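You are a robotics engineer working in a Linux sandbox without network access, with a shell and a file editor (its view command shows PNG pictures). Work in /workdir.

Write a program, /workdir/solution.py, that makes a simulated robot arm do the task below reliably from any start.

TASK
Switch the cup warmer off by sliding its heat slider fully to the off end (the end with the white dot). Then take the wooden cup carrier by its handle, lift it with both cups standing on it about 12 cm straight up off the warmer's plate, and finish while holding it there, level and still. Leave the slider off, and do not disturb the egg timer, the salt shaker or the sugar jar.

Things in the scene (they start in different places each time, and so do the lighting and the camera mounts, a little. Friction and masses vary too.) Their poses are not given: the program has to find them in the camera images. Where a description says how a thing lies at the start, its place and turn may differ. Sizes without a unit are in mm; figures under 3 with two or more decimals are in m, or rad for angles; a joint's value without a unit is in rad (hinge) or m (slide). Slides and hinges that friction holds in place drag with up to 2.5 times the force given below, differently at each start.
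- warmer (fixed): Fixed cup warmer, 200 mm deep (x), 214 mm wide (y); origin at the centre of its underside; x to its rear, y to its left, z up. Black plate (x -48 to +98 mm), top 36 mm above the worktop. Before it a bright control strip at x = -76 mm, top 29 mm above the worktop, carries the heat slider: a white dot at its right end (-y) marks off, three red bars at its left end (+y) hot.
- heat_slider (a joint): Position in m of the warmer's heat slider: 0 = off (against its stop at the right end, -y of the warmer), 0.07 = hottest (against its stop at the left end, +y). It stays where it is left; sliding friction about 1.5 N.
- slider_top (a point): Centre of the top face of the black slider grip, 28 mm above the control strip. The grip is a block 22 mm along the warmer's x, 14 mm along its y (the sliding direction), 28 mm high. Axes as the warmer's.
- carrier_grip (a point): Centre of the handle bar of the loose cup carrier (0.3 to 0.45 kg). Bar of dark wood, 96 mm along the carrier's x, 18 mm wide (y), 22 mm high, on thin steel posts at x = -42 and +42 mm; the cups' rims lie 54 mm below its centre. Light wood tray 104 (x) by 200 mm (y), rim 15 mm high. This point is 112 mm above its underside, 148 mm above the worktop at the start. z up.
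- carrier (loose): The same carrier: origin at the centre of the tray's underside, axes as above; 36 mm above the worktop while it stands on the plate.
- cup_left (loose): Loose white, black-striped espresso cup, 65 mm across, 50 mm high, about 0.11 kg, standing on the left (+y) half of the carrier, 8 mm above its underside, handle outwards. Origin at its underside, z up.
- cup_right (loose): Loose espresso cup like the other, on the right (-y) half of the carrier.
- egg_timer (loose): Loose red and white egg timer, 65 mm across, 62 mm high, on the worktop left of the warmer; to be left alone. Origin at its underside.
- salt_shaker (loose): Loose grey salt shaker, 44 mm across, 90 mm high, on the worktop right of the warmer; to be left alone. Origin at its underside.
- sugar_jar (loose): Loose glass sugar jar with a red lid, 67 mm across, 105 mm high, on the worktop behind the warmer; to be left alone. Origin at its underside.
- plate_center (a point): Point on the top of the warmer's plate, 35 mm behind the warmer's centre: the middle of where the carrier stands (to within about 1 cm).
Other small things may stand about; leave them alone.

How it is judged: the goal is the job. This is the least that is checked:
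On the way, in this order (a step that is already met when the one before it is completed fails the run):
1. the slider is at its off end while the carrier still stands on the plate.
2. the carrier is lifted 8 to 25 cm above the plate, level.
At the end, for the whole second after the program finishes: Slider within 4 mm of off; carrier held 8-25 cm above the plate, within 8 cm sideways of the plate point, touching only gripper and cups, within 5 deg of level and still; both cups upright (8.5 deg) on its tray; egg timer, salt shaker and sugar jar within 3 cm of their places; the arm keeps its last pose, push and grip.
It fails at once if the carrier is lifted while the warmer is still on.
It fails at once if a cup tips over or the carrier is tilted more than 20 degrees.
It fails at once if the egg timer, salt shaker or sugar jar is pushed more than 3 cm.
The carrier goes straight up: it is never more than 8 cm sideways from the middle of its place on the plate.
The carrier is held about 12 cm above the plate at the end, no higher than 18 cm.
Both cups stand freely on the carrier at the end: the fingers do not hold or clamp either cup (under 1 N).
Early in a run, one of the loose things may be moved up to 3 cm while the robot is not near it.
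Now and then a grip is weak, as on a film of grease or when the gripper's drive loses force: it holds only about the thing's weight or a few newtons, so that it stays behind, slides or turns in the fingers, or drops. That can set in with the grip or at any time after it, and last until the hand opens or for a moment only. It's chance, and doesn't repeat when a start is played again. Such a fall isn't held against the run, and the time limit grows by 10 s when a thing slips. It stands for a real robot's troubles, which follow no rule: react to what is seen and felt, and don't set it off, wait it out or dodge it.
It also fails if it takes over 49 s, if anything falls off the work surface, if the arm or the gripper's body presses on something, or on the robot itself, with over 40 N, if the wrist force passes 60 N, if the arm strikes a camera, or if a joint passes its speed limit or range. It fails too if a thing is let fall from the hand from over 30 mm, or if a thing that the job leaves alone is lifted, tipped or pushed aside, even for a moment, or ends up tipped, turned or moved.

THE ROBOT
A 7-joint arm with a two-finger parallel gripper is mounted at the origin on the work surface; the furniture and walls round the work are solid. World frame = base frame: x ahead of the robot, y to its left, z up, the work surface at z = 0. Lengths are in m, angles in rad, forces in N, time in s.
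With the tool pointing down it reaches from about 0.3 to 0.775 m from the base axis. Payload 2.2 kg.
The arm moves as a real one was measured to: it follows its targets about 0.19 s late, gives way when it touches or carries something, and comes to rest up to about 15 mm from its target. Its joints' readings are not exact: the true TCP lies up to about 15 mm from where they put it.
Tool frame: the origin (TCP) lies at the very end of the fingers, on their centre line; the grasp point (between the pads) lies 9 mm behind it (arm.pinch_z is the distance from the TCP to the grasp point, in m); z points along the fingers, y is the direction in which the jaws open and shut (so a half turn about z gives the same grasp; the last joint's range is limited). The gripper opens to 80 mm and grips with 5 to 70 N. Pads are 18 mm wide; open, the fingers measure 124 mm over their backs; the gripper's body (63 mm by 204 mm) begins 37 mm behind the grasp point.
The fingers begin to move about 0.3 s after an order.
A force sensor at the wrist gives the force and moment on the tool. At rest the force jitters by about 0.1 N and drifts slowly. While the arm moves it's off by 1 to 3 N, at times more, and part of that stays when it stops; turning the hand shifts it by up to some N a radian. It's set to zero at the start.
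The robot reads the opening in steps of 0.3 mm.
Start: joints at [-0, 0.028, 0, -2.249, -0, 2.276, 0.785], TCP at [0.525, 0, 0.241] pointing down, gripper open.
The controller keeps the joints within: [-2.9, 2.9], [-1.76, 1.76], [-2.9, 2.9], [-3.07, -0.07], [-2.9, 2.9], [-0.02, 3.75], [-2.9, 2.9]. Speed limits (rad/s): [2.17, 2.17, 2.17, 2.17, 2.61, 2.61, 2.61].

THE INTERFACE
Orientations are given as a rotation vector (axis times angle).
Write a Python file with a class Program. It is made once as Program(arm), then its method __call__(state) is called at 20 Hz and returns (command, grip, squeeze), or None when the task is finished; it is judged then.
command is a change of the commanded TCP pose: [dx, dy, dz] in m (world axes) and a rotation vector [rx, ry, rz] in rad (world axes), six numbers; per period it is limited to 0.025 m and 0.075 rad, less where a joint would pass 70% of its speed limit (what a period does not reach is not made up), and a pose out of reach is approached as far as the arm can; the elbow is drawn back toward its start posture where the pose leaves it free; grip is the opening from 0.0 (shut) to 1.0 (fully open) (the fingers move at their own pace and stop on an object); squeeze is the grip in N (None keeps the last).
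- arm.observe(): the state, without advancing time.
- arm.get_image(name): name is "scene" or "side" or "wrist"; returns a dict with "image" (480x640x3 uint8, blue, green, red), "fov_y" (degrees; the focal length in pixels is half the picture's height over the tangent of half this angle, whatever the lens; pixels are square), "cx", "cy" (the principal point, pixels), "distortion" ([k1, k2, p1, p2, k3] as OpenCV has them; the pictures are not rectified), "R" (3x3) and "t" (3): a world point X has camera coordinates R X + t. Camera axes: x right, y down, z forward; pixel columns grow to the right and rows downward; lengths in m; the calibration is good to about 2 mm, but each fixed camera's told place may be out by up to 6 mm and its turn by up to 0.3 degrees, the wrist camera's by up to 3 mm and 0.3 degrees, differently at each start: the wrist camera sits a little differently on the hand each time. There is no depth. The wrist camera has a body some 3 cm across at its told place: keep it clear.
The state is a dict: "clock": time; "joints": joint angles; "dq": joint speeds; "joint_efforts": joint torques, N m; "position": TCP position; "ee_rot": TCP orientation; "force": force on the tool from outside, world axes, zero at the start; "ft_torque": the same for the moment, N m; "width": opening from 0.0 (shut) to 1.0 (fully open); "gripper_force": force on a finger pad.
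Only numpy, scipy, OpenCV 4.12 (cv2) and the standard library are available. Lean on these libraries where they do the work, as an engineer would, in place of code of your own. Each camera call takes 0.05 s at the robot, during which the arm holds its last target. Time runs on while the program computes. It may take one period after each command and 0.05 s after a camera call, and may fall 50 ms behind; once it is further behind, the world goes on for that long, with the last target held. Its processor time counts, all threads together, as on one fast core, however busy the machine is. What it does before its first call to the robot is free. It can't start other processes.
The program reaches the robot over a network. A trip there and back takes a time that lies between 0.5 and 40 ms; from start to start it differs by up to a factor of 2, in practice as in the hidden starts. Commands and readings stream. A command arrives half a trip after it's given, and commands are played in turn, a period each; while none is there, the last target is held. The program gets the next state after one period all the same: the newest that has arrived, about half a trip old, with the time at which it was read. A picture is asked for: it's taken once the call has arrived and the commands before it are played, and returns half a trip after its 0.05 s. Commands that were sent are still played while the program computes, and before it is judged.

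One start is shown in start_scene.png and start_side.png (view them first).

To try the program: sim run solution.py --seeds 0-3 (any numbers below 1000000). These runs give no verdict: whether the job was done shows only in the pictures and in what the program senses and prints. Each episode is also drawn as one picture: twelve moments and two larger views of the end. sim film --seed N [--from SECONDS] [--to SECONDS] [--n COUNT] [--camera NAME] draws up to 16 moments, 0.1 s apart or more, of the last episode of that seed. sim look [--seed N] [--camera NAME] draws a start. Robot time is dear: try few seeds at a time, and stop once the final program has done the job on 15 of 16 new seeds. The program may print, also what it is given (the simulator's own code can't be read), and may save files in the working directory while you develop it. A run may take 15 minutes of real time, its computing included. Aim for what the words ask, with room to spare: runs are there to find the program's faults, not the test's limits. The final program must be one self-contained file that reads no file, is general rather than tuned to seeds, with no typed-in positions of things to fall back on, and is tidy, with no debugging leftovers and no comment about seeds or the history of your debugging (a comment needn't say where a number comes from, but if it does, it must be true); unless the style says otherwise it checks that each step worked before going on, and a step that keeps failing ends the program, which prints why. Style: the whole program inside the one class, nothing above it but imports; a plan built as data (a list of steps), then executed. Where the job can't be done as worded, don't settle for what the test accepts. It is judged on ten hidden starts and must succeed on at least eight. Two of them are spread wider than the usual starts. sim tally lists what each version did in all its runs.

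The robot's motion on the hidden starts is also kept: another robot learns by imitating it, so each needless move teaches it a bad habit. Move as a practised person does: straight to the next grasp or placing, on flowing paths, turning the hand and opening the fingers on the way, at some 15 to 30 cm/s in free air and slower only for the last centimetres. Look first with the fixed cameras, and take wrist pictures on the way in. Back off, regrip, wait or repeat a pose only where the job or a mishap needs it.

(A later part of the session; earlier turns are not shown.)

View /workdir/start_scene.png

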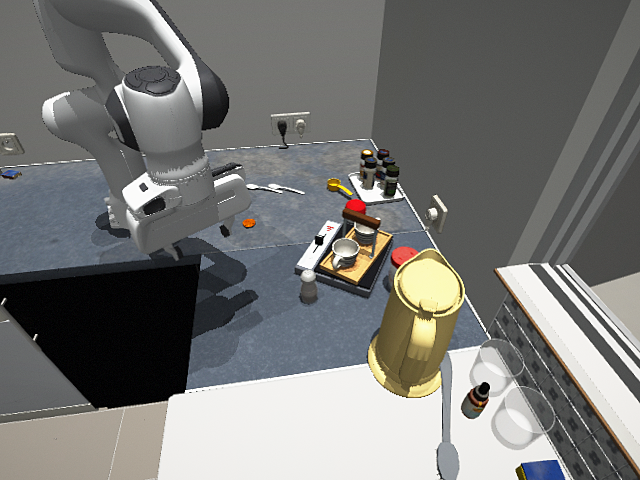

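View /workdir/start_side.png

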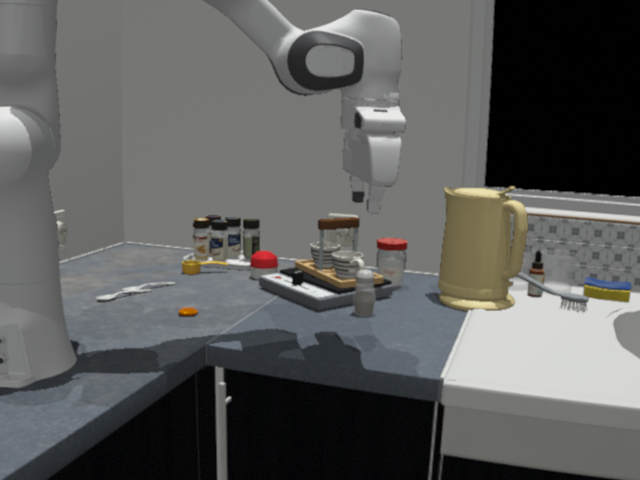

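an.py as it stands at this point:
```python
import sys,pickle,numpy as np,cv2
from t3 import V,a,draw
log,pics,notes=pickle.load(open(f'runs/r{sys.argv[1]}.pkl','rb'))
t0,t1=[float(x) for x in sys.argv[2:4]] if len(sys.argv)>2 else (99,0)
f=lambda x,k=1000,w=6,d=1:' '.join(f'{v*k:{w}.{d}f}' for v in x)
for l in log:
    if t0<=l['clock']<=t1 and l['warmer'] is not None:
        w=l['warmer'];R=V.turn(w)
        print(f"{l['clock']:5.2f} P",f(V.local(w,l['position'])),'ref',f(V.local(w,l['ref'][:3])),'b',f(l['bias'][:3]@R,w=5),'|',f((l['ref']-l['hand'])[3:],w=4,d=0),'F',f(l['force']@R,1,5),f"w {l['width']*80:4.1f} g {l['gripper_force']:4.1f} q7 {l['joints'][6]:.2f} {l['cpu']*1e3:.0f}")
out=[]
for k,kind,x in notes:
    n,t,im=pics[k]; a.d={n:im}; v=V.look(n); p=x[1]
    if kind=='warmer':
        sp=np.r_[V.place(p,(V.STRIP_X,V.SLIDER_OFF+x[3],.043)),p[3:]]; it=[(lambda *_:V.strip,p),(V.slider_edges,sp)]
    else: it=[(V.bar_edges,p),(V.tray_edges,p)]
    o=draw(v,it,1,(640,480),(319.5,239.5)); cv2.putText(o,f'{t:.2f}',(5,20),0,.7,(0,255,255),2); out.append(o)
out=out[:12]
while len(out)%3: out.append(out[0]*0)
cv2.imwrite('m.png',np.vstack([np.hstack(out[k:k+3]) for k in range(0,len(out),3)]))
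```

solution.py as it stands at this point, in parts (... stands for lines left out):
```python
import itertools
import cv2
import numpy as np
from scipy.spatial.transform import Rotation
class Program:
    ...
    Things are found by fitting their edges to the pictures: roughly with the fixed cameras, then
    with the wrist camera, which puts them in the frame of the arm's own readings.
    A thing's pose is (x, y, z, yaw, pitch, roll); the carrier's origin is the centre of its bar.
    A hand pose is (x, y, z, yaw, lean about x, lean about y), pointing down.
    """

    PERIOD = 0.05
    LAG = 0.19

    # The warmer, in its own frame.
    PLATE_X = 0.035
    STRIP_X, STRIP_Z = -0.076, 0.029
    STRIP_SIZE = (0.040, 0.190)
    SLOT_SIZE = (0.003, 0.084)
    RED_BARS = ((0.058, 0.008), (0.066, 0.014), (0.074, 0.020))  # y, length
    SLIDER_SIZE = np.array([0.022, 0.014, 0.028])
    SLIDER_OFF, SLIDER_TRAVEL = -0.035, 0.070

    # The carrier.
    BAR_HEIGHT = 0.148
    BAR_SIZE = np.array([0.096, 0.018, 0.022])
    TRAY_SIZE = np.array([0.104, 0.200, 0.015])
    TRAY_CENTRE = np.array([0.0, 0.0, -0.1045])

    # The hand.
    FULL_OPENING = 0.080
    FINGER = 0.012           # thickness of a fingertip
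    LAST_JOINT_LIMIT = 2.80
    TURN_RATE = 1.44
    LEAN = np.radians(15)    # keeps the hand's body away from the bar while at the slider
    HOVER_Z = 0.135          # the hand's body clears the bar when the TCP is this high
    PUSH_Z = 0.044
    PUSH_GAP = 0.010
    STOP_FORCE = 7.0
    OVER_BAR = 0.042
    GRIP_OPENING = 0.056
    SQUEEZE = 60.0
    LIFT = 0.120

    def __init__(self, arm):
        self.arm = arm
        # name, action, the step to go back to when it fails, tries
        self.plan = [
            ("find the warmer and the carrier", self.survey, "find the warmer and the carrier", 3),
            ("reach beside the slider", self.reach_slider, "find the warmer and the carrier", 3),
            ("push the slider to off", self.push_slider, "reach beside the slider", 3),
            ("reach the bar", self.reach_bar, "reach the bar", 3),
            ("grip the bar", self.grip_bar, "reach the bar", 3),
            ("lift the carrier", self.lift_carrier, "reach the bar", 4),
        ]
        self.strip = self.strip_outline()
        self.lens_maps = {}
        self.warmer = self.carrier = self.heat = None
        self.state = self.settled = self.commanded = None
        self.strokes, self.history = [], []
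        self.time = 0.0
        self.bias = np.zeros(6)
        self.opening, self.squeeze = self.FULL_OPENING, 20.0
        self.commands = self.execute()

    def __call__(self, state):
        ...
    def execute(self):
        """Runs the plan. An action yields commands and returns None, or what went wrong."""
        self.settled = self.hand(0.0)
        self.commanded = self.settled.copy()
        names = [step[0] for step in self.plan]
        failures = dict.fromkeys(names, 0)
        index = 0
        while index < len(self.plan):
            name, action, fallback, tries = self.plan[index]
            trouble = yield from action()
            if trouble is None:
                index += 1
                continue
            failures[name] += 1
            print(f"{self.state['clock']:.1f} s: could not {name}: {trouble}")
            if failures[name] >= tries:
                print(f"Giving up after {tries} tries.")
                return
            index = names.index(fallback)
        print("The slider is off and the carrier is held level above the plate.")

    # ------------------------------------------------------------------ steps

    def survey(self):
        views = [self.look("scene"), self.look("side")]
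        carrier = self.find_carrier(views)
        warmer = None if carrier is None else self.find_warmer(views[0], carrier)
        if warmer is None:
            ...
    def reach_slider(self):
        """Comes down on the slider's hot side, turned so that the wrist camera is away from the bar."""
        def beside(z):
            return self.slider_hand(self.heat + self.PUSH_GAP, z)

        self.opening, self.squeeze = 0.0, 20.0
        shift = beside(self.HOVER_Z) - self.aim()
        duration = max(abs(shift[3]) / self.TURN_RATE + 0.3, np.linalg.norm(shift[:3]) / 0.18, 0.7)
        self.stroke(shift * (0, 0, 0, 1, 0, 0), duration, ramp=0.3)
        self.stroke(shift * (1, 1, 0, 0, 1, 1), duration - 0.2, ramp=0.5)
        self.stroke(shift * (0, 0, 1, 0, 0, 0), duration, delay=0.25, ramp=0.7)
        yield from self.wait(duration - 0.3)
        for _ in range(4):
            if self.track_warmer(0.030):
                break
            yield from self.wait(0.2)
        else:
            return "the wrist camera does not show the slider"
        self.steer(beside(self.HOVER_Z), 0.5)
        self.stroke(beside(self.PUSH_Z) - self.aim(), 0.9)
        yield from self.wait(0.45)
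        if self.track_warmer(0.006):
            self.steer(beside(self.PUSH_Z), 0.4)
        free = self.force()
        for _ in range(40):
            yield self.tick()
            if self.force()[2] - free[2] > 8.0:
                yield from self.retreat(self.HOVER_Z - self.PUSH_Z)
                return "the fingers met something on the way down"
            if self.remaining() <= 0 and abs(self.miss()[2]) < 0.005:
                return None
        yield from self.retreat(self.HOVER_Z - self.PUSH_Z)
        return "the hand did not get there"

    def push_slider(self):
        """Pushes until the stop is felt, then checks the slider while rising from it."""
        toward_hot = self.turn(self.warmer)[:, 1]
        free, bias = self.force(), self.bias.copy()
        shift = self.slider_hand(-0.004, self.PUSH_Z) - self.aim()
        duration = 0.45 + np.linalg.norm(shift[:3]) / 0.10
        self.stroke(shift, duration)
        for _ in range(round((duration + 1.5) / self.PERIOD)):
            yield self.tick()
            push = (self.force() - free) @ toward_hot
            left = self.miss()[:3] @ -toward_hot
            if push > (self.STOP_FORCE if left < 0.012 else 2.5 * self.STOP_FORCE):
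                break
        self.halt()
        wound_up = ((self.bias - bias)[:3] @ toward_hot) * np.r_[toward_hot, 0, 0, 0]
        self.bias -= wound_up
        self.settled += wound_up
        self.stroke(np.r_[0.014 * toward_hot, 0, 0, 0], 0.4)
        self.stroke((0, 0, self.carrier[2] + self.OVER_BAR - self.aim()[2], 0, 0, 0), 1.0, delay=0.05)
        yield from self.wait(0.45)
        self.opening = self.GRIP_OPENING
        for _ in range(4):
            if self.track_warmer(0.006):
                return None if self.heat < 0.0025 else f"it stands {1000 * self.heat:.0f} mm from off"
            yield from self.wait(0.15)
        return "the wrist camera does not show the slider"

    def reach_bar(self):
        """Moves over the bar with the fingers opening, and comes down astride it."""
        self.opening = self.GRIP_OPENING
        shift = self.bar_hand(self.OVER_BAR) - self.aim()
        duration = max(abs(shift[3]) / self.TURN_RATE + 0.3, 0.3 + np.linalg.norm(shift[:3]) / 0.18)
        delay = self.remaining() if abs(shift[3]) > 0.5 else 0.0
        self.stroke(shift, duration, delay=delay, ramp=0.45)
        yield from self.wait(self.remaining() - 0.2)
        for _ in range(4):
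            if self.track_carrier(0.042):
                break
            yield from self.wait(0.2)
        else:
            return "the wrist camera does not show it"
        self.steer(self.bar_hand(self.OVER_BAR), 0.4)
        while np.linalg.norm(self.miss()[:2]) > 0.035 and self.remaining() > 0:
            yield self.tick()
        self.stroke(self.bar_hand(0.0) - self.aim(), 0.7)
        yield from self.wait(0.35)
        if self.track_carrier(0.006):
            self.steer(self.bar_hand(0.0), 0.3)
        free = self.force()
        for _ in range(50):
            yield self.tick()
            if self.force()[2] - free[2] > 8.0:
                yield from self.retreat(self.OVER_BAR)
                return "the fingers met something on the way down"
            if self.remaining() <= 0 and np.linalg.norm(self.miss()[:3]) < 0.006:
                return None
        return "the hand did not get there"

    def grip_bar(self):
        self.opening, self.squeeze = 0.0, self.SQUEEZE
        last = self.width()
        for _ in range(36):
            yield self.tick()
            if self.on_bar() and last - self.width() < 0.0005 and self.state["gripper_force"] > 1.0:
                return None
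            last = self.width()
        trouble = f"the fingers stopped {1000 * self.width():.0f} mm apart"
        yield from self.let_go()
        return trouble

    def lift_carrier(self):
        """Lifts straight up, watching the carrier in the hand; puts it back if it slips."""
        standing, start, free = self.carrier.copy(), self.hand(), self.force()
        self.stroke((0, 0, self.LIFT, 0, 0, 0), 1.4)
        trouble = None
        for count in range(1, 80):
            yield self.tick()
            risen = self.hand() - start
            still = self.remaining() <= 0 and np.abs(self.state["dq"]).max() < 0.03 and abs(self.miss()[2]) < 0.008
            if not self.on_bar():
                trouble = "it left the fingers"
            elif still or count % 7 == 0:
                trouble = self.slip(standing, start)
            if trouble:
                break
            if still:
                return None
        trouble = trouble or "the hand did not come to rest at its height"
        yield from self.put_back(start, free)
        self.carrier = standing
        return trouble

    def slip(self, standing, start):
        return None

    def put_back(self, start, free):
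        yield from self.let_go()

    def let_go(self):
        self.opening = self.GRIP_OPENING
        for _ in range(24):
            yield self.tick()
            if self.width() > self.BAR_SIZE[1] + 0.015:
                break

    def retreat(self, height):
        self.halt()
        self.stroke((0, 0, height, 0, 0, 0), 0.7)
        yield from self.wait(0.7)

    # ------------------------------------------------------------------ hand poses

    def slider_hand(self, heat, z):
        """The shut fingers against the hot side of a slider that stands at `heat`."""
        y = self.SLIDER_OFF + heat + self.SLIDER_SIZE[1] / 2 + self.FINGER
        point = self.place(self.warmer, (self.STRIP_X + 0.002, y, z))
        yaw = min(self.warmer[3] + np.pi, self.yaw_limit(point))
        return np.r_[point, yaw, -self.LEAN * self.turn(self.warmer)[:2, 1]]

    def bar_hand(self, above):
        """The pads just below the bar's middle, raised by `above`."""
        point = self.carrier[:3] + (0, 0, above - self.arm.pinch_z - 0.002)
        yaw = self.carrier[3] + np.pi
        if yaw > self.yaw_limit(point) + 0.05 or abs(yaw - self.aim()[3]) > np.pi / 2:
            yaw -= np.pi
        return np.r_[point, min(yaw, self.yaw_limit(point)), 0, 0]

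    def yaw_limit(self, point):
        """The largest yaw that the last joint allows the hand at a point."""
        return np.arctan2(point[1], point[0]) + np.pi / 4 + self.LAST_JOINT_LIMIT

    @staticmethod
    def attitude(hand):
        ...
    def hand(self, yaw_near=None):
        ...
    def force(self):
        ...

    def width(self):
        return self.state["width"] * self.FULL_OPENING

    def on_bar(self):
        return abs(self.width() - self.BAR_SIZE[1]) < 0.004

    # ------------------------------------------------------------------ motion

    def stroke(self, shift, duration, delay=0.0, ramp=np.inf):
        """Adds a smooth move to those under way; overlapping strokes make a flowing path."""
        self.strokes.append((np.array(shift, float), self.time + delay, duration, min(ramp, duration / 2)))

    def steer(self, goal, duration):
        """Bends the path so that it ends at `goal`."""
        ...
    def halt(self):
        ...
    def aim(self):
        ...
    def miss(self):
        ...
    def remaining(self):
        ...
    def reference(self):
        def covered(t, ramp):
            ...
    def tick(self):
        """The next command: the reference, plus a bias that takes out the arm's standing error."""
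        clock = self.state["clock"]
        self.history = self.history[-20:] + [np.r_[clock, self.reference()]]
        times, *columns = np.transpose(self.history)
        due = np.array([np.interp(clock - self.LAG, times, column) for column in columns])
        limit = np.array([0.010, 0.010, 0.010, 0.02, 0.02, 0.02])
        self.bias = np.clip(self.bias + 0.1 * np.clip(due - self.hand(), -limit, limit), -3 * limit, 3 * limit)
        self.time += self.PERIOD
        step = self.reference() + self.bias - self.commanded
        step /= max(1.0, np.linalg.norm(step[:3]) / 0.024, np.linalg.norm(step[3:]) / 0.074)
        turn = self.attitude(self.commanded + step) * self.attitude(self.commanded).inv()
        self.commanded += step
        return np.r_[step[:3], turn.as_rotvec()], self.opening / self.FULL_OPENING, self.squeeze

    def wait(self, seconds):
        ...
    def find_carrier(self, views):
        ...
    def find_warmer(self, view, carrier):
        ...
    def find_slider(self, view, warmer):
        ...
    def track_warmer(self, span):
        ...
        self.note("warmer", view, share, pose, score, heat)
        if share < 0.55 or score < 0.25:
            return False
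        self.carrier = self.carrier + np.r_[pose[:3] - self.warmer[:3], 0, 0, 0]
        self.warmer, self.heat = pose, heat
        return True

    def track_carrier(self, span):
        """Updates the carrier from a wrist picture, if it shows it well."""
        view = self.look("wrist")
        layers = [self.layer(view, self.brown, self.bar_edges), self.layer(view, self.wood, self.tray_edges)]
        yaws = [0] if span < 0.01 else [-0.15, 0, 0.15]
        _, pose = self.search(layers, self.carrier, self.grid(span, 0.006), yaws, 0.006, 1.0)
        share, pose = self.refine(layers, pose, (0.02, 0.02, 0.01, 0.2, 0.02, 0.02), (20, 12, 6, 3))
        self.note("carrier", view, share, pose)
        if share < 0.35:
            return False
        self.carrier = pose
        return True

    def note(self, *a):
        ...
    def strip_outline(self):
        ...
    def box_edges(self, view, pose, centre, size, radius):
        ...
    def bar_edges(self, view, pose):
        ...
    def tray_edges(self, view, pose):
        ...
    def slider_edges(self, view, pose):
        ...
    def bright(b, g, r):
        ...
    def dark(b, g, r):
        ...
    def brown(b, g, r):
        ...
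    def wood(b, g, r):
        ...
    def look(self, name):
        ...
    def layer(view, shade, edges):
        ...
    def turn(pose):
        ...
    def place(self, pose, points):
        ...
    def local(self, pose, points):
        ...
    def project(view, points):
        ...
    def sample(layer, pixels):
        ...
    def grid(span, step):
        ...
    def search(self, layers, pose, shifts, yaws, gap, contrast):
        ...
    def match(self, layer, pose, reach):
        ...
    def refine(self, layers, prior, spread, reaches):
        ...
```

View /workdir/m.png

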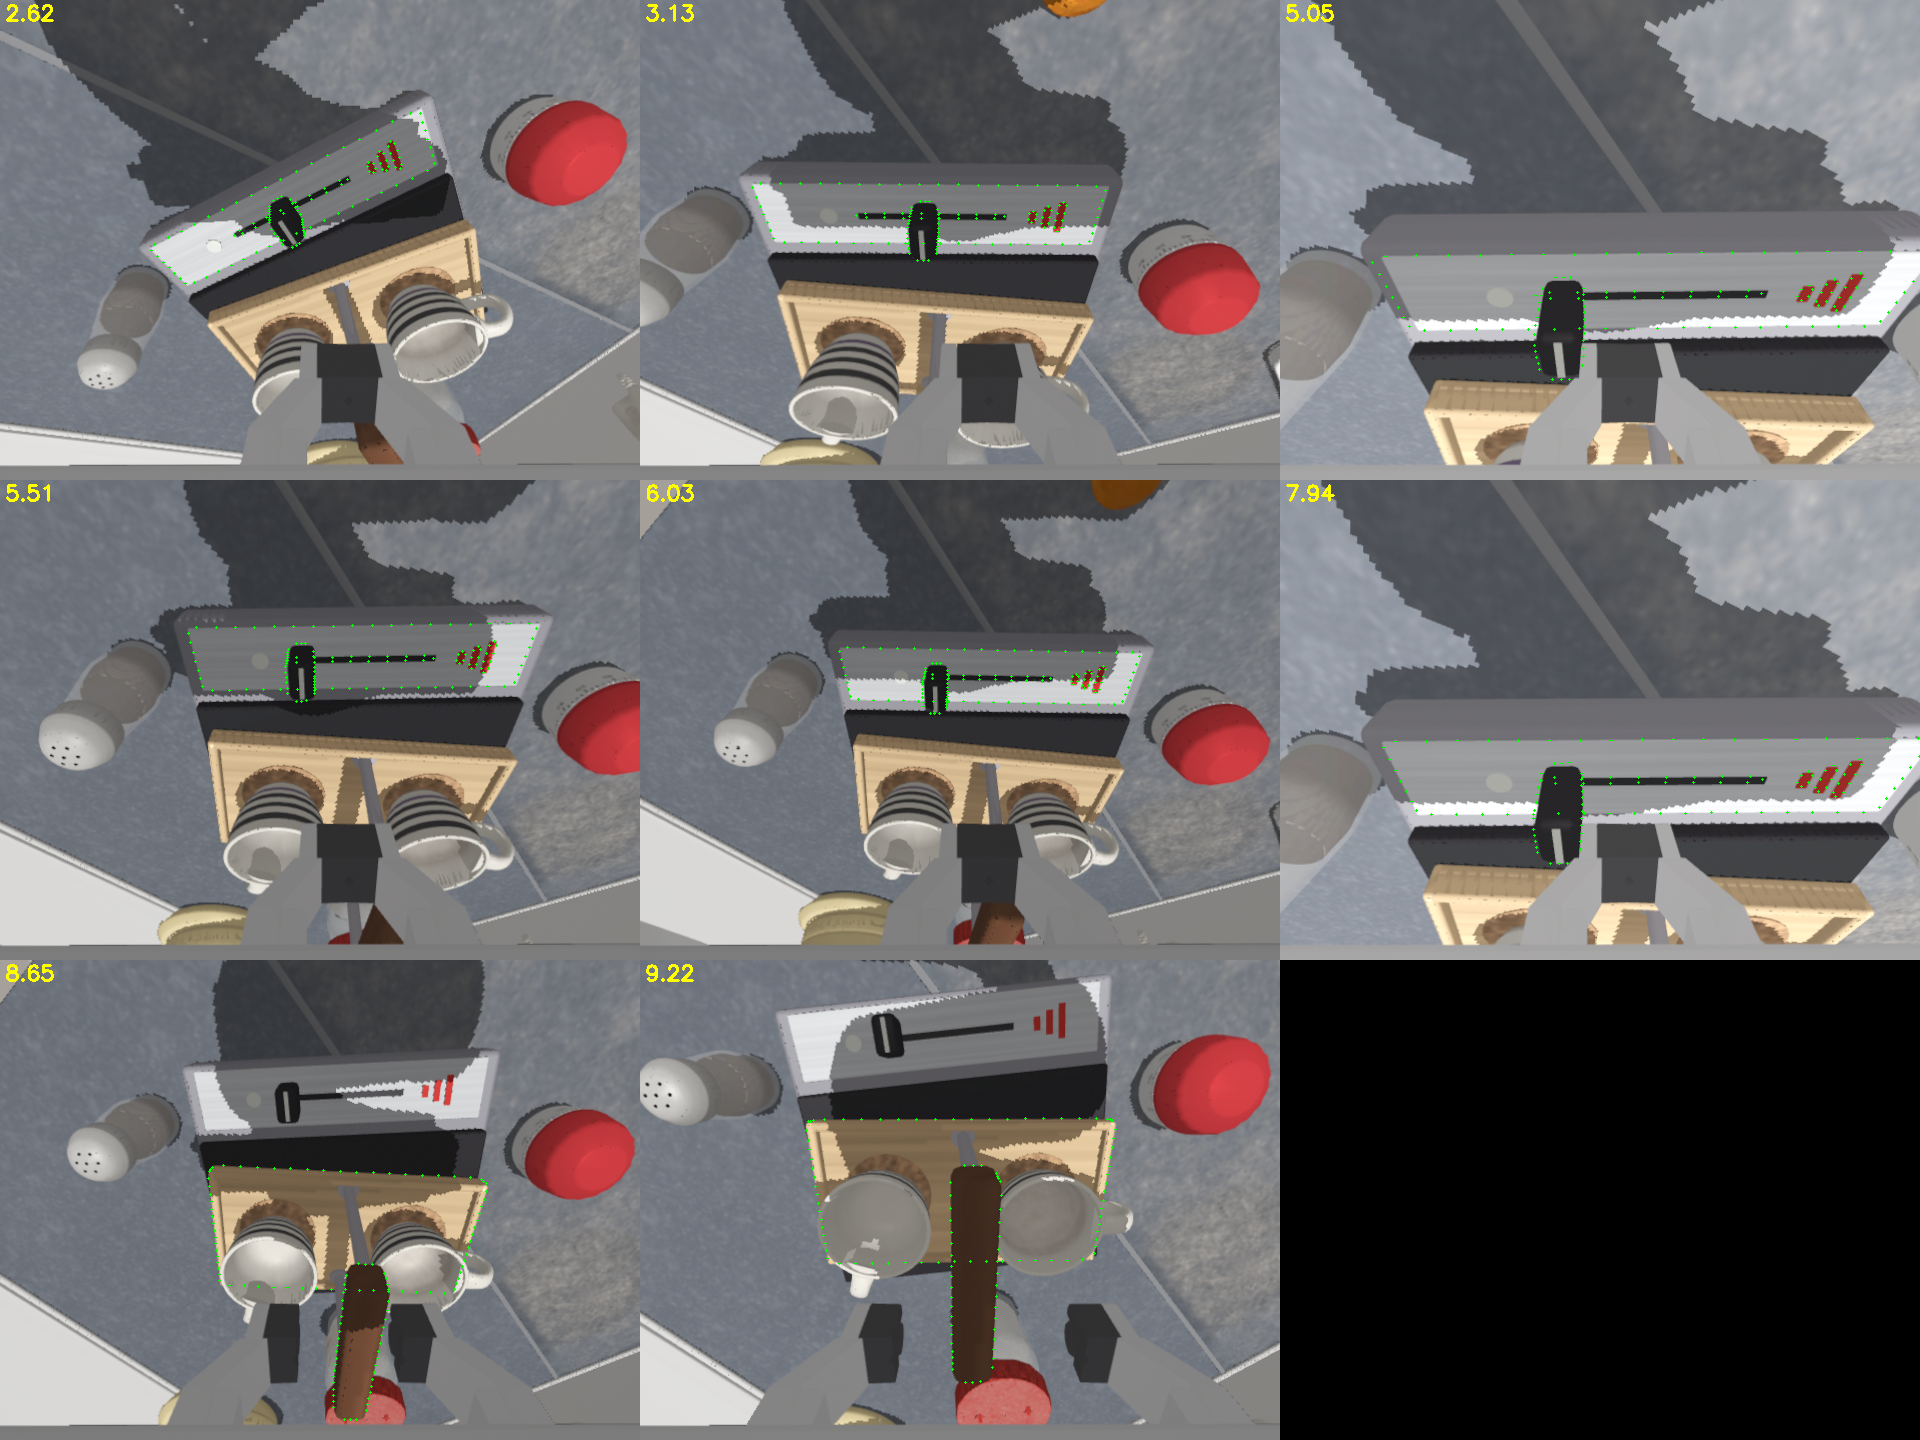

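```bash
cd /workdir; cat > idn.py <<'E'
import sys,pickle,numpy as np,cv2
from scipy.spatial.transform import Rotation as Ro
from solution import Program as P
np.set_printoptions(precision=4,suppress=True,linewidth=200)
DH=[(0,.333,0),(0,0,-1),(0,.316,1),(.0825,0,1),(-.0825,.384,-1),(0,0,1),(.088,0,1)]
def fk(q):
    R=np.eye(3);p=np.zeros(3);ax=[];o=[]
    for (a,d,al),t in zip(DH,q):
        p=p+R[:,0]*a; R=R@Ro.from_euler('XZ',(al*np.pi/2,t)).as_matrix(); p=p+R[:,2]*d; ax.append(R[:,2]);o.append(p)
    p=p+R[:,2]*.2192; R=R@Ro.from_euler('z',-np.pi/4).as_matrix()
    return p,R,np.r_[np.cross(ax,p-np.array(o)).T,np.array(ax).T]
def ik(q,h,q0):
    q=q.copy()
    for _ in range(4):
        p,R,J=fk(q); e=np.r_[h[:3]-p,(P.attitude(h)*Ro.from_matrix(R).inv()).as_rotvec()]
        Ji=np.linalg.pinv(J); q+=Ji@e+(np.eye(7)-Ji@J)@(q0-q)*0
    return q
if __name__=='__main__':
  log,pics,notes=pickle.load(open(f'runs/r{sys.argv[1]}.pkl','rb'))
  t=np.array([l['clock'] for l in log]);q=np.array([l['joints'] for l in log]);dq=np.array([l['dq'] for l in log])
  print(max(np.abs(fk(l['joints'])[0]-l['position']).max() for l in log))
  qt=np.array([ik(l['joints'],l['cmd'],q[0]) for l in log])
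  W,H=900,250;ims=[]
  for j in range(7):
    e=np.r_[0,qt[:-1,j]-q[1:,j]]
    im=np.full((H,W,3),255,np.uint8); s=110/max(abs(e).max(),1e-3)
    if j==6: s=110/.08
    cv2.line(im,(0,125),(W,125),(0,0,0))
    A=np.c_[dq[:,j],np.sign(dq[:,j])];m=abs(dq[:,j])>.02
    c=np.linalg.lstsq(A[m],e[m],rcond=None)[0]; print(j+1,c,np.std(e[m]-A[m]@c),'rest',np.percentile(e[abs(dq[:,j])<.006],[0,50,100]))
    for y,col in ((e,(255,0,0)),(dq[:,j]*c[0],(0,160,0)),(e-dq[:,j]*c[0],(0,0,255))):
        cv2.polylines(im,[np.c_[t/t[-1]*W,125-y*s].astype(np.int32)],False,col)
    cv2.putText(im,f'j{j+1} full={110/s:.3f}',(5,15),0,.5,(0,0,0)); ims.append(im)
  ims.append(im*0)
  cv2.imwrite('m.png',np.hstack([np.vstack(ims[:4]),np.vstack(ims[4:])]))
  print(q[::25])
E
python3 idn.py 0
```

View /workdir/m.png

```text
8.881784197001252e-16
1 [0.2217 0.0017] 0.03478360181157567 rest [-0.1     0.      0.0131]
2 [0.2336 0.0242] 0.04322027130526642 rest [-0.0656 -0.0136  0.1139]
3 [0.2521 0.001 ] 0.03831276920590045 rest [-0.0451  0.0056  0.0179]
4 [0.2335 0.0181] 0.022564328888920755 rest [-0.0519  0.001   0.0426]
5 [0.2587 0.0084] 0.049604275104874675 rest [-0.053  -0.0069  0.0326]
6 [0.2081 0.0198] 0.026620536043604252 rest [-0.1095  0.0001  0.0435]
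7 [0.2177 0.0207] 0.04253141765172082 rest [-0.0375  0.0171  0.0547]
[[-0.0001  0.027   0.0001 -2.248   0.      2.2765  0.7854]
 [ 0.1443 -0.1041  0.0528 -2.5049  0.0421  2.4987 -0.3416]
 [ 0.4787 -0.0799  0.0685 -2.7566 -0.1047  2.9338 -1.674 ]
 [ 0.7292  0.3452 -0.2177 -2.67   -0.4256  3.2708 -1.8855]
 [ 0.3665  0.1697  0.0608 -2.7158 -0.2693  3.1684 -2.104 ]
 [ 0.5017  0.2456 -0.0892 -2.7232 -0.4443  3.2241 -1.9539]
 [ 0.5408  0.3015 -0.1156 -2.6998 -0.3424  3.2748 -2.0347]
 [ 0.3181  0.2162  0.1809 -2.2183 -0.0405  2.4258 -2.1771]
 [ 0.3887  0.2797  0.1077 -2.2111 -0.0513  2.4828 -2.1705]
 [ 0.4192  0.0475  0.08   -2.1671 -0.0173  2.225  -2.1851]]
```

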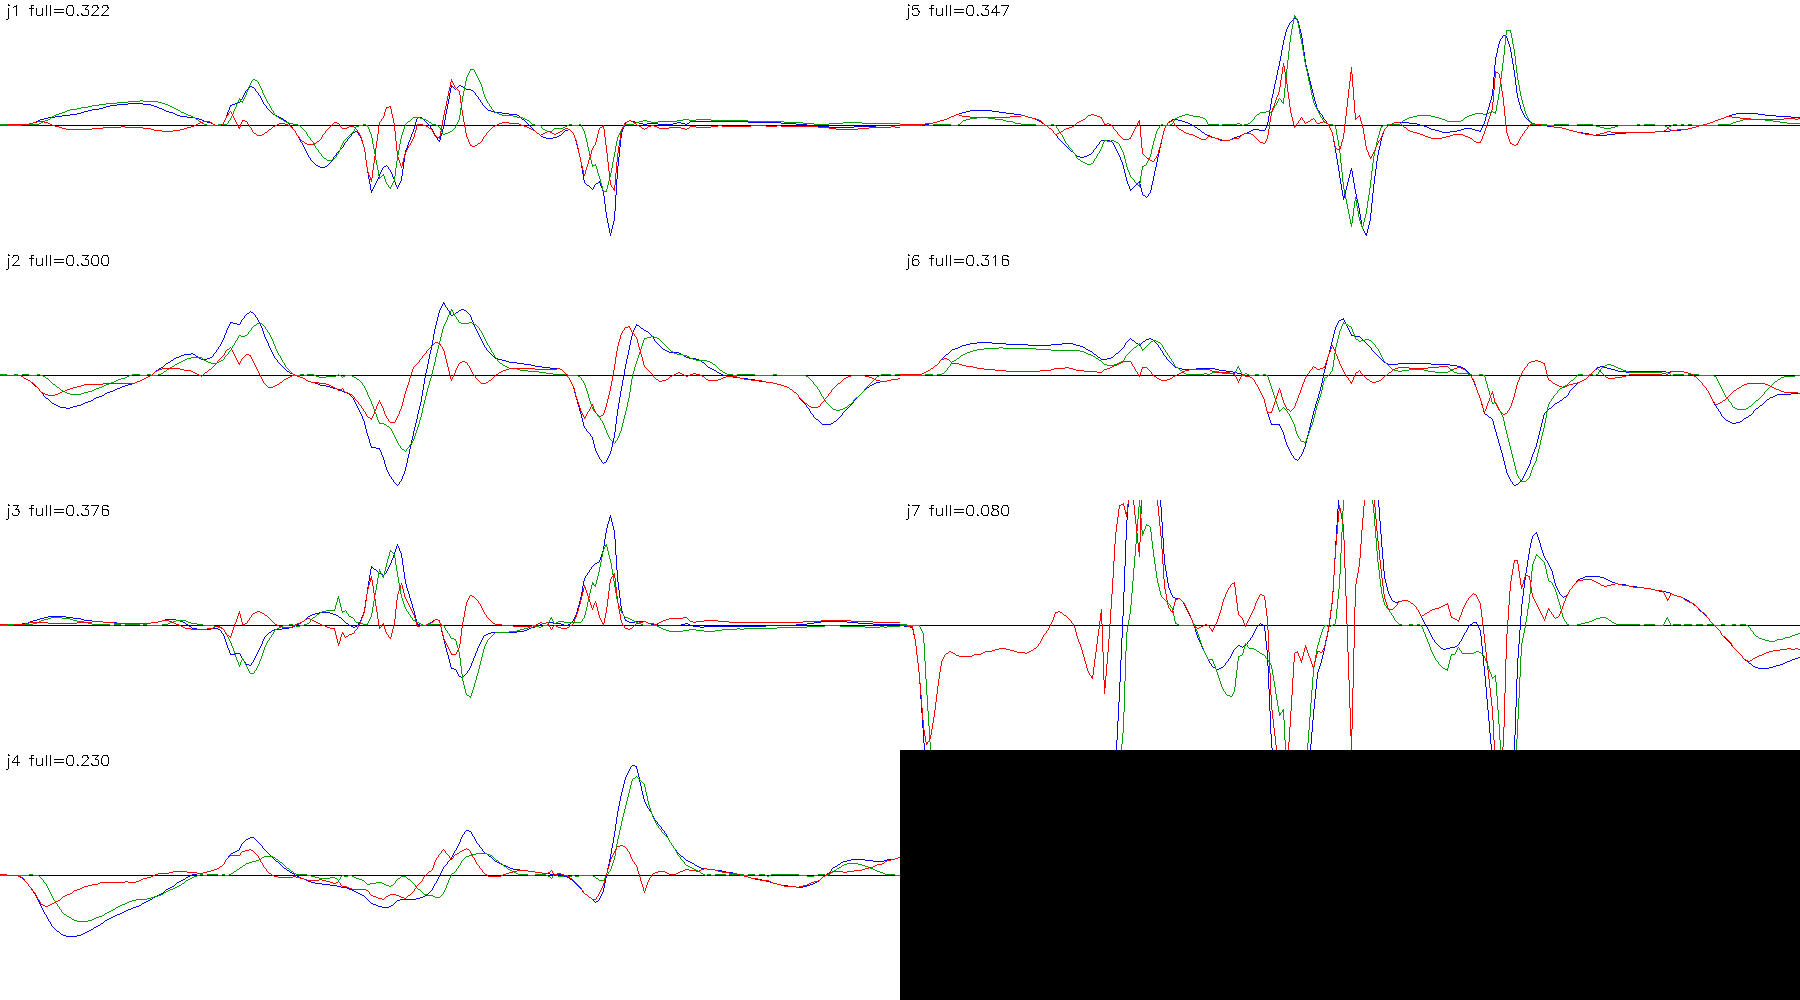

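```bash
cd /workdir; cat > idn2.py <<'E'
from idn import *
from scipy.optimize import least_squares
log,pics,notes=pickle.load(open(f'runs/r0.pkl','rb'))
t=np.array([l['clock'] for l in log]);q=np.array([l['joints'] for l in log])
qt=np.array([ik(l['joints'],l['cmd'],q[0]) for l in log])
tc=t+np.array([ (np.diff(t)[i]-.05 if i<len(t)-1 else 0) for i in range(len(t))])
T=np.arange(0,t[-1],.005)
def sim(p,j):
    dl,tau,m,d=p
    u=np.interp(T-dl,np.c_[tc,tc+.0499].ravel(),np.c_[np.r_[qt[0,j],qt[:-1,j]],qt[:,j]].ravel())
    x=q[0,j];v=0;o=[]
    for uu in u:
        e=uu-x; g=(m*v/.005+e); g=np.sign(g)*max(abs(g)-d,0); v=g/(m/.005+tau); x+=v*.005;o.append(x)
    return np.interp(t,T,o)
for j in (1,3,5,6):
    r=least_squares(lambda p:sim(p,j)-q[:,j],[.04,.16,.005,.01],bounds=(0,1),x_scale=[.01,.01,.002,.005]); print(j+1,r.x,np.std(r.fun))
E
python3 idn2.py
```

```text
2 [0.0801 0.2018 0.0136 0.0157] 0.009878330734625908
4 [0.0001 0.2406 0.0217 0.0183] 0.011638222907081186
6 [0.0951 0.1361 0.0015 0.0148] 0.011066309446542348
7 [0.     0.235  0.0073 0.0115] 0.023126569528013997
```

```bash
cd /workdir; cat > tune.py <<'E'
from idn import *
class A: pinch_z=.0088
q0=np.array([0,.028,0,-2.249,0,2.276,.785])
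D=np.array([.008,.016,.008,.018,.015,.016,.015]);M=np.array([.012,.014,.012,.014,.004,.003,.003])
def run(kp,ki,ff,wx,wy,yaw,ds=1,dl=.07,show=False):
    p=P(A()); q=q0.copy();v=np.zeros(7);qt=q.copy();Q=[q0.copy()]*40
    def st():
        x,R,J=fk(q);p.state=dict(position=x,ee_rot=Ro.from_matrix(R).as_rotvec()); return J
    st();p.settled=p.hand(0.);p.warmer=np.array([wx,wy,0,yaw,0,0]);p.carrier=np.r_[p.place(p.warmer,(.035,0,.148)),yaw,0,0]
    sh=p.slider_hand(.06,.135)-p.aim();T=abs(sh[3])/1.44+.3
    p.stroke(sh*(0,0,0,1,0,0),T,ramp=.3);p.stroke(sh*(1,1,0,0,1,1),T-.2,ramp=.5);p.stroke(sh*(0,0,1,0,0,0),T,.25,.7)
    p.stroke(p.slider_hand(.06,.044)-p.aim(),.9,T-.3)
    p.stroke(p.slider_hand(0,.044)-p.aim(),1.,T+.75)
    p.stroke((0,0,.146,0,0,0),1.,T+2.1)
    p.stroke(p.bar_hand(.042)-p.aim(),.95,T+2.55)
    p.stroke(p.bar_hand(0)-p.aim(),.7,T+3.3)
    p.stroke((0,0,.12,0,0,0),1.4,T+4.9)
    refs=[p.reference()]*3;ex=refs[0].copy();I=np.zeros(6);E=[];F=np.zeros(7);Y=[]
    for k in range(int((T+7.2)/.05)):
        J=st();h=p.hand();ex+=.3*(refs[-2]-ex);e=ex-h
        lim=np.array([.006]*3+[.02]*3);I+=ki*np.clip(e,-lim,lim)
        p.time+=.05;r=p.reference();w=(r-refs[-1])/.05;refs.append(r)
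        qd=np.linalg.pinv(J)@w[[0,1,2,4,5,3]]
        F+=np.minimum(abs(qd)*.05/.006,.5)*(np.sign(qd)*.013*ff-F)
        u=r+kp*e+I+(J@F)[[0,1,2,5,3,4]]
        qn=ik(qt,u,q0);Jt=fk(qn)[2];qn=ik(qn+(np.eye(7)-np.linalg.pinv(Jt)@Jt)@(q0-qn)*.1,u,q0)
        for i in range(10):
            Q.append(qt+(qn-qt)*(i+1)/10);g=M*v/.005+Q[-1-int(dl/.005)]-q;g=np.sign(g)*np.maximum(abs(g)-D*ds,0);v=g/(M/.005+.18);q=q+v*.005
        qt=qn;E.append(np.r_[p.time-T,e[:3]@p.turn(p.warmer)*1e3,e[3:]*1e3])
    E=np.array(E);t=E[:,0]
    w=lambda a,b,c:np.abs(E[(t>a)&(t<b)][:,c]).max()
    return [w(.7,1.9,1),w(.7,1.9,3),w(4.1,4.9,1),w(4.1,4.9,2),w(4.1,4.9,3),w(4.5,4.9,[4,5,6]),w(6.6,7.2,3),w(6.6,7.2,[5,6]),w(-9,9,[1,2,3])]
from multiprocessing import Pool
def f(c): return c,np.mean([run(*c,*w) for w in ((.45,.25,.45,1,.07),(.55,.2,.2,1.3,.1),(.47,.32,.27,.7,.05))],0)
if __name__=='__main__':
  np.set_printoptions(precision=1)
  for c,r in Pool(4).map(f,[(kp,ki,ff) for ff in (0,1) for kp in (0,.6,1.2,1.8) for ki in (0,.05,.12)]): print(c,r)
E
OMP_NUM_THREADS=1 python3 tune.py
```

```text
(0, 0, 0) [ 5.2  3.4  4.3  0.9  6.7  9.2 13.9 10.9 29.7]
(0, 0.05, 0) [ 8.8 10.   5.1  1.7  7.5 23.9  8.4  5.8 30.5]
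(0, 0.12, 0) [ 8.4 14.4  5.8  2.5 11.8 15.5  8.7  6.5 32.2]
(0.6, 0, 0) [ 4.1  4.4  3.1  2.4  9.1  5.7  8.6  6.6 24.6]
(0.6, 0.05, 0) [ 4.3 10.1  1.4  1.7  8.6  7.3  8.1  8.  27.6]
(0.6, 0.12, 0) [ 5.5 14.   1.8  2.8  9.1  7.4  5.   5.2 29.4]
(1.2, 0, 0) [ 3.6  6.2  5.8  1.6  8.   9.3  6.9  6.2 24.1]
(1.2, 0.05, 0) [ 3.6 10.2  8.   2.1  9.9 13.2  3.8  3.1 26.5]
(1.2, 0.12, 0) [ 3.4 13.4  8.6  2.8 10.8 13.8  1.1  1.9 27.9]
(1.8, 0, 0) [ 4.3  5.8  7.1  1.4  6.7 13.2  4.   4.4 24.9]
(1.8, 0.05, 0) [ 4.   8.4  8.5  2.   7.9 14.3  2.8  5.8 26.5]
(1.8, 0.12, 0) [ 3.4  8.9 10.7  1.9  8.5 17.6  4.3  7.8 28.6]
(0, 0, 1) [ 4.7  3.4  2.7  1.   4.4 10.5  3.9  4.2 23.5]
(0, 0.05, 1) [ 5.   9.3  4.1  3.7  3.7 18.9  6.9  9.6 26.9]
(0, 0.12, 1) [ 6.1 10.2  3.7  2.8  9.7 16.1 11.4  9.8 26. ]
(0.6, 0, 1) [ 3.8  5.7  2.7  1.6  5.8  6.   2.7  3.4 22.4]
(0.6, 0.05, 1) [ 3.9  9.9  4.3  2.   5.9 10.6  3.7  3.5 24.5]
(0.6, 0.12, 1) [ 4.7 11.8  4.4  2.2  6.3 11.5  6.2  3.9 25.2]
(1.2, 0, 1) [ 3.3  8.   7.9  2.1 12.7 11.4  2.6  3.3 21.7]
(1.2, 0.05, 1) [ 3.3 11.   9.6  3.5 13.6 15.3  3.   4.1 23.4]
(1.2, 0.12, 1) [ 4.5 13.2 10.4  3.2 14.4 14.9  4.3  3.9 24.2]
(1.8, 0, 1) [ 3.7  7.9  6.9  2.9 10.9 10.7  2.6  5.1 22.7]
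(1.8, 0.05, 1) [ 4.6  9.8  7.7  4.1 11.3 14.7  4.7  6.  23.9]
(1.8, 0.12, 1) [ 4.2 10.4  9.7  3.5 11.5 16.9  7.8 10.3 25.7]
```

```bash
cd /workdir; sed -i 's/ex+=.3\*(refs\[-2\]-ex);e=ex-h/ex0+=.33*(refs[-2]-ex0);ex+=.4*(ex0-ex);e=ex-h/; s/ex=refs\[0\].copy();/ex=refs[0].copy();ex0=ex.copy();/; s/1,.07),(.55,.2,.2,1.3,.1),(.47,.32,.27,.7,.05)/1,.05),(.55,.2,.2,1.3,.07),(.47,.32,.27,.7,.04)/; s/for ki in (0,.05,.12)/for ki in (0,.03,.08)/' tune.py; OMP_NUM_THREADS=1 python3 tune.py
```

```text
(0, 0, 0) [ 5.1  3.5  4.3  0.9  3.3  9.1 13.9 10.9 19.2]
(0, 0.03, 0) [ 7.8  6.   6.6  1.9  2.9 17.  11.   3.6 21.8]
(0, 0.08, 0) [ 9.1  8.5  6.9  1.9  4.2 21.3  4.2  8.  21.1]
(0.6, 0, 0) [ 5.   3.8  5.6  1.1  3.7  9.7  9.1  7.6 16.2]
(0.6, 0.03, 0) [ 5.3  5.   6.8  0.8  3.7 12.7  7.5  4.1 17.3]
(0.6, 0.08, 0) [ 5.5  6.4  6.4  1.7  4.7 12.4  4.6  1.8 17.6]
(1.2, 0, 0) [ 4.4  3.1  5.1  0.9  3.9  8.2  6.6  5.6 13.6]
(1.2, 0.03, 0) [ 4.7  4.1  6.   1.4  4.9 10.   5.2  3.4 14.4]
(1.2, 0.08, 0) [ 5.3  5.1  6.5  1.3  5.6 10.6  2.9  1.7 15.6]
(1.8, 0, 0) [ 3.8  2.9  2.2  1.   3.3  4.7  6.1  6.1 12.9]
(1.8, 0.03, 0) [ 4.   3.4  2.3  1.3  3.6  6.1  5.6  6.1 13.6]
(1.8, 0.08, 0) [ 4.5  4.   2.4  1.3  3.5  6.8  4.3  5.3 14.7]
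(0, 0, 1) [ 4.6  4.   2.7  0.9  4.7 10.4  4.2  4.3 15.8]
(0, 0.03, 1) [ 4.4  5.1  5.9  2.9  5.2 12.9  3.7  8.3 15.3]
(0, 0.08, 1) [ 5.7  5.2  5.8  2.   6.  12.   6.7 11.5 15.7]
(0.6, 0, 1) [ 3.7  4.3  4.7  0.8  5.8  9.7  2.8  3.4 13.2]
(0.6, 0.03, 1) [ 3.4  4.9  5.7  1.6  5.8 10.8  2.3  4.3 13.6]
(0.6, 0.08, 1) [ 3.8  5.   5.7  1.5  5.5  9.5  2.4  4.2 14. ]
(1.2, 0, 1) [ 3.8  4.5  8.1  1.3  9.4 12.   1.9  2.6 12.2]
(1.2, 0.03, 1) [ 4.1  5.   8.8  2.2  9.6 12.2  1.3  3.7 12.7]
(1.2, 0.08, 1) [ 4.3  5.3  8.9  2.6  9.6 11.2  1.9  3.8 13.2]
(1.8, 0, 1) [ 3.1  4.4  4.5  1.4  7.7  6.9  1.4  2.3 12.2]
(1.8, 0.03, 1) [ 3.5  4.8  4.7  2.   7.5  7.7  1.6  3.1 12.6]
(1.8, 0.08, 1) [ 4.1  5.2  4.5  2.1  7.2  6.3  2.3  3.6 13.2]
```

```bash
cd /workdir; python3 - <<'E'
s=open('solution.py').read()
def between(a,b,new):
    global s
    i=s.index(a); j=s.index(b,i); s=s[:i]+new+s[j:]
def rep(a,b):
    global s
    assert s.count(a)==1,a; s=s.replace(a,b)
rep("    LAG = 0.19\n","")
between("    # The hand.","    def __init__",'''    # The hand and its moves.
    FULL_OPENING = 0.080
    FINGER = 0.017           # thickness of a finger where it meets the slider
    LAST_JOINT_LIMIT = 2.75
    TURN_RATE = 1.45
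    LEAN = np.radians(13)    # keeps the hand's body away from the bar while at the slider
    HOVER_Z = 0.135          # the hand's body clears the bar when the TCP is this high
    PUSH_Z = 0.043
    PUSH_GAP = 0.011
    CONTACT_FORCE = 8.0
    OVER_BAR = 0.042
    GRIP_OPENING = 0.050
    SQUEEZE = 60.0
    LIFT = 0.120
    MAX_SLIP, MAX_TILT = 0.007, np.radians(3.2)

''')
between("        # name, action","        self.strip =",'''        # name, action, the action to go back to when it fails, tries
        self.plan = [
            ("find the warmer and the carrier", self.survey, self.survey, 3),
            ("reach beside the slider", self.reach_slider, self.survey, 3),
            ("push the slider to its stop", self.push_slider, self.reach_slider, 3),
            ("leave the slider at off", self.leave_slider, self.reach_slider, 3),
            ("reach the bar", self.reach_bar, self.reach_bar, 4),
            ("grip the bar", self.grip_bar, self.reach_bar, 4),
            ("lift the carrier", self.lift_carrier, self.reach_bar, 4),
        ]
''')
between("        self.state = self.settled","        self.opening, self.squeeze = self.FULL",'''        self.state = self.clock = self.settled = self.commanded = self.expected = None
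        self.strokes = []
        self.time = 0.0
        self.bias = np.zeros(6)
''')
between("        self.settled = self.hand(0.0)","    # ------------------------------------------------------------------ steps",'''        self.clock, self.settled = self.state["clock"], self.hand(0.0)
        self.commanded = self.settled.copy()
        self.expected = np.tile(self.settled, (3, 1))
        actions = [step[1] for step in self.plan]
        failures = [0] * len(self.plan)
        index = 0
        while index < len(self.plan):
            name, action, fallback, tries = self.plan[index]
            trouble = yield from action()
            if trouble is None:
                index += 1
                continue
            failures[index] += 1
            print(f"{self.state['clock']:.1f} s: could not {name}: {trouble}.")
            if failures[index] >= tries:
                print(f"Giving up after {tries} tries.")
                return
            index = actions.index(fallback)
        print("The slider is off and the carrier is held level above the plate.")

''')
between("        yield from self.wait(duration - 0.3)","    # ------------------------------------------------------------------ hand poses",'''        yield from self.wait(duration - 0.3)
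        if not (yield from self.sight(self.track_warmer, 0.033)):
            return "the wrist camera does not show the slider"
        self.steer(beside(self.HOVER_Z), 0.5)
        self.stroke(beside(self.PUSH_Z) - self.aim(), 0.9)
        yield from self.wait(0.4)
        if self.track_warmer(0.006):
            self.steer(beside(self.PUSH_Z), 0.4)
        return (yield from self.come_down(0.013, self.HOVER_Z))

    def push_slider(self):
        """Pushes to where the stop should be, and creeps on until it is felt."""
        toward_off = -self.turn(self.warmer)[:, 1]
        goal, free, bias = self.slider_hand(0.0, self.PUSH_Z), self.force(), self.bias
        duration = 0.35 + np.linalg.norm((goal - self.aim())[:3]) / 0.11
        self.stroke(goal - self.aim(), duration, ramp=0.35)
        self.stroke(np.r_[0.020 * toward_off, 0, 0, 0], 1.0, delay=duration - 0.25, ramp=0.2)
        trouble = "no stop was felt"
        for _ in range(round((duration + 1.4) / self.PERIOD)):
            yield self.tick()
            push = (free - self.force()) @ toward_off
            left = (goal - self.hand())[:3] @ toward_off
            if push > self.CONTACT_FORCE * (1 if left < 0.008 else 2):
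                trouble = None if left < 0.008 else f"it is stuck {1000 * left:.0f} mm early"
                break
        self.halt()
        self.bias = bias
        self.stroke(self.slider_hand(0.008, self.PUSH_Z) - self.aim() if trouble is None
                    else np.r_[-0.015 * toward_off, 0, 0, 0], 0.25)
        if trouble:
            yield from self.move_to_height(self.HOVER_Z)
        return trouble

    def leave_slider(self):
        """Swings up and over the bar with the fingers opening, checking the slider on the way."""
        self.stroke((0, 0, self.bar_hand(self.OVER_BAR)[2] - self.aim()[2], 0, 0, 0), 0.95, ramp=0.35)
        yield from self.wait(0.3)
        self.opening = self.GRIP_OPENING
        self.stroke(self.bar_hand(self.OVER_BAR) - self.aim(), 0.95, delay=0.15)
        yield from self.wait(0.45)
        if not (yield from self.sight(self.track_warmer, 0.009)):
            trouble = "the wrist camera does not show it"
        elif self.heat > 0.003:
            trouble = f"it stands {1000 * self.heat:.0f} mm from off"
        else:
            return None
        yield from self.wait(self.remaining())
        return trouble

    def reach_bar(self):
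        """Lines the open fingers up with the bar and comes down astride it."""
        yield from self.wait(self.remaining() - 0.25)
        if not (yield from self.sight(self.track_carrier, 0.048)):
            yield from self.move_to_height(self.aim()[2] + 0.02)
            return "the wrist camera does not show it"
        shift = self.bar_hand(0.0) - self.aim()
        self.steer(self.aim() + shift * (1, 1, 0, 1, 1, 1), 0.4)
        self.stroke(shift * (0, 0, 1, 0, 0, 0), 0.45 + abs(shift[2]) / 0.17, delay=max(self.remaining() - 0.35, 0))
        yield from self.wait(self.remaining() - 0.3)
        if self.track_carrier(0.006):
            self.steer(self.bar_hand(0.0), 0.3)
        return (yield from self.come_down(0.018, self.bar_hand(self.OVER_BAR)[2]))

    def grip_bar(self):
        self.opening, self.squeeze = 0.0, self.SQUEEZE
        for _ in range(26):
            yield self.tick()
            if self.holding():
                return None
        trouble = f"the fingers are {1000 * self.width():.0f} mm apart and press with {self.state['gripper_force']:.0f} N"
        yield from self.let_go()
        return trouble

    def lift_carrier(self):
        """Lifts straight up, feeling and watching the carrier in the hand; puts it back if it slips."""
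        standing, start, free = self.carrier, self.hand(), self.force()
        self.stroke(start + (0, 0, self.LIFT, 0, 0, 0) - self.aim(), 1.25, ramp=0.45)
        trouble, slip = None, 0.0
        for count in range(80):
            yield self.tick()
            risen = (self.hand() - start)[:3]
            still = self.remaining() <= 0 and abs(self.miss()[2]) < 0.012 and np.abs(self.state["dq"]).max() < 0.04
            if not self.holding():
                trouble = "the grip gave way"
            elif still or (count % 8 == 4 and risen[2] > 0.005):
                self.carrier = standing + np.r_[risen - (0, 0, slip), 0, 0, 0]
                if self.track_carrier(0.006, 0.018):
                    slip = standing[2] + self.height_of_picture - start[2] - self.carrier[2]
                    tilt = np.arccos(min(self.turn(self.carrier)[:, 2] @ self.turn(standing)[:, 2], 1.0))
                    self.note("held", None, 0, self.carrier, slip, tilt)
                    if slip > self.MAX_SLIP or tilt > self.MAX_TILT:
                        trouble = f"it slid {1000 * slip:.0f} mm and tilted {np.degrees(tilt):.1f} degrees in the fingers"
                    elif still:
                        return None
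                elif still:
                    trouble = "the wrist camera does not show it in the hand"
            if trouble:
                break
        yield from self.put_back(start[2] + slip, free)
        self.carrier = standing
        return trouble or "the hand did not come to rest at its height"

    # ------------------------------------------------------------------ parts of steps

    def sight(self, track, span):
        """Takes wrist pictures, moving on, until one gives a good fit."""
        for _ in range(4):
            if track(span):
                return True
            yield from self.wait(0.15)
        return False

    def come_down(self, near, safe_z):
        """Plays the strokes until the hand is `near` their end; backs up to `safe_z` if it can't."""
        free, trouble = self.force(), "the hand did not get there"
        for _ in range(round((self.remaining() + 1.5) / self.PERIOD)):
            yield self.tick()
            if (self.force() - free)[2] > self.CONTACT_FORCE:
                trouble = "the fingers met something on the way down"
                break
            if self.remaining() <= 0 and np.linalg.norm(self.miss()[:3]) < near:
                return None
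        self.halt()
        yield from self.move_to_height(safe_z)
        return trouble

    def move_to_height(self, z):
        rise = z - self.aim()[2]
        self.stroke((0, 0, rise, 0, 0, 0), 0.45 + abs(rise) / 0.2)
        yield from self.wait(self.remaining())

    def put_back(self, z, free):
        """Lowers the carrier, for as long as it is between the fingers, until the plate takes it."""
        self.halt()
        drop = self.aim()[2] - z + 0.004
        self.stroke((0, 0, -drop, 0, 0, 0), 0.5 + abs(drop) / 0.15)
        for _ in range(round((self.remaining() + 0.6) / self.PERIOD)):
            landed = (self.force() - free)[2] > (0.0 if self.hand()[2] < z + 0.004 else 4.0)
            if landed or not self.on_bar():
                break
            yield self.tick()
        self.halt()
        self.stroke((0, 0, self.hand()[2] - self.aim()[2], 0, 0, 0), 0.15)
        yield from self.let_go()

    def let_go(self):
        self.opening = self.GRIP_OPENING
        for _ in range(24):
            yield self.tick()
            if self.width() > self.GRIP_OPENING - 0.012:
                break

''')
between("        yaw = self.carrier[3] + np.pi","    def yaw_limit",'''        return np.r_[point, min(self.carrier[3] + np.pi, self.yaw_limit(point)), 0, 0]

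''')
rep('''    # ------------------------------------------------------------------ motion
''','''    def holding(self):
        return self.on_bar() and self.state["gripper_force"] > self.SQUEEZE / 3

    # ------------------------------------------------------------------ motion
''')
between('''        """The next command''',"        turn = self.attitude(self.commanded + step)",'''        """The next command: the reference, plus feedback on how far the arm is off its usual lag."""
        periods = max(round((self.state["clock"] - self.clock) / self.PERIOD), 1)
        self.clock = self.state["clock"]
        for _ in range(min(periods, 20)):
            self.expected[1] += 0.33 * (self.expected[0] - self.expected[1])
            self.expected[2] += 0.42 * (self.expected[1] - self.expected[2])
            self.expected[0] = self.reference()
        limit = np.array([0.010, 0.010, 0.010, 0.0, 0.025, 0.025])
        error = np.clip(self.expected[2] - self.hand(), -limit, limit)
        self.bias = np.clip(self.bias + 0.03 * error, -limit, limit)
        self.time += self.PERIOD
        step = self.reference() + 1.1 * error + self.bias - self.commanded
        step[:3] /= max(1.0, np.linalg.norm(step[:3]) / 0.024)
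        step[3:] /= max(1.0, np.linalg.norm(step[3:]) / 0.0745)
''')
between("    def track_carrier","        share, pose = self.refine(layers, pose, (0.02, 0.02, 0.01",'''    def track_carrier(self, span, sink=0.0):
        """Updates the carrier from a wrist picture, if it shows it well; it may be lower by `sink`."""
        view = self.look("wrist")
        self.height_of_picture = self.arm.observe()["position"][2]
        layers = [self.layer(view, self.brown, self.bar_edges), self.layer(view, self.wood, self.tray_edges)]
        yaws = [0] if span < 0.01 else [-0.15, 0, 0.15]
        shifts = np.vstack([self.grid(span, 0.006) + (0, 0, z) for z in np.arange(-sink, sink + 0.001, 0.006)])
        _, pose = self.search(layers, self.carrier, shifts, yaws, 0.005, 1.0)
''')
rep("if share < 0.35:","if share < 0.5:")
open('solution.py','w').write(s)
E
python3 - <<'E'
s=open('/workdir/solution.py').read()
# slip measured against the camera's own height, which belongs to the instant of the picture
s=s.replace('''        self.height_of_picture = self.arm.observe()["position"][2]\n''','''        self.eye = view["eye"]\n''')
open('/workdir/solution.py','w').write(s)
E
grep -n "height_of_picture" solution.py
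```

```text
209:                    slip = standing[2] + self.height_of_picture - start[2] - self.carrier[2]
```

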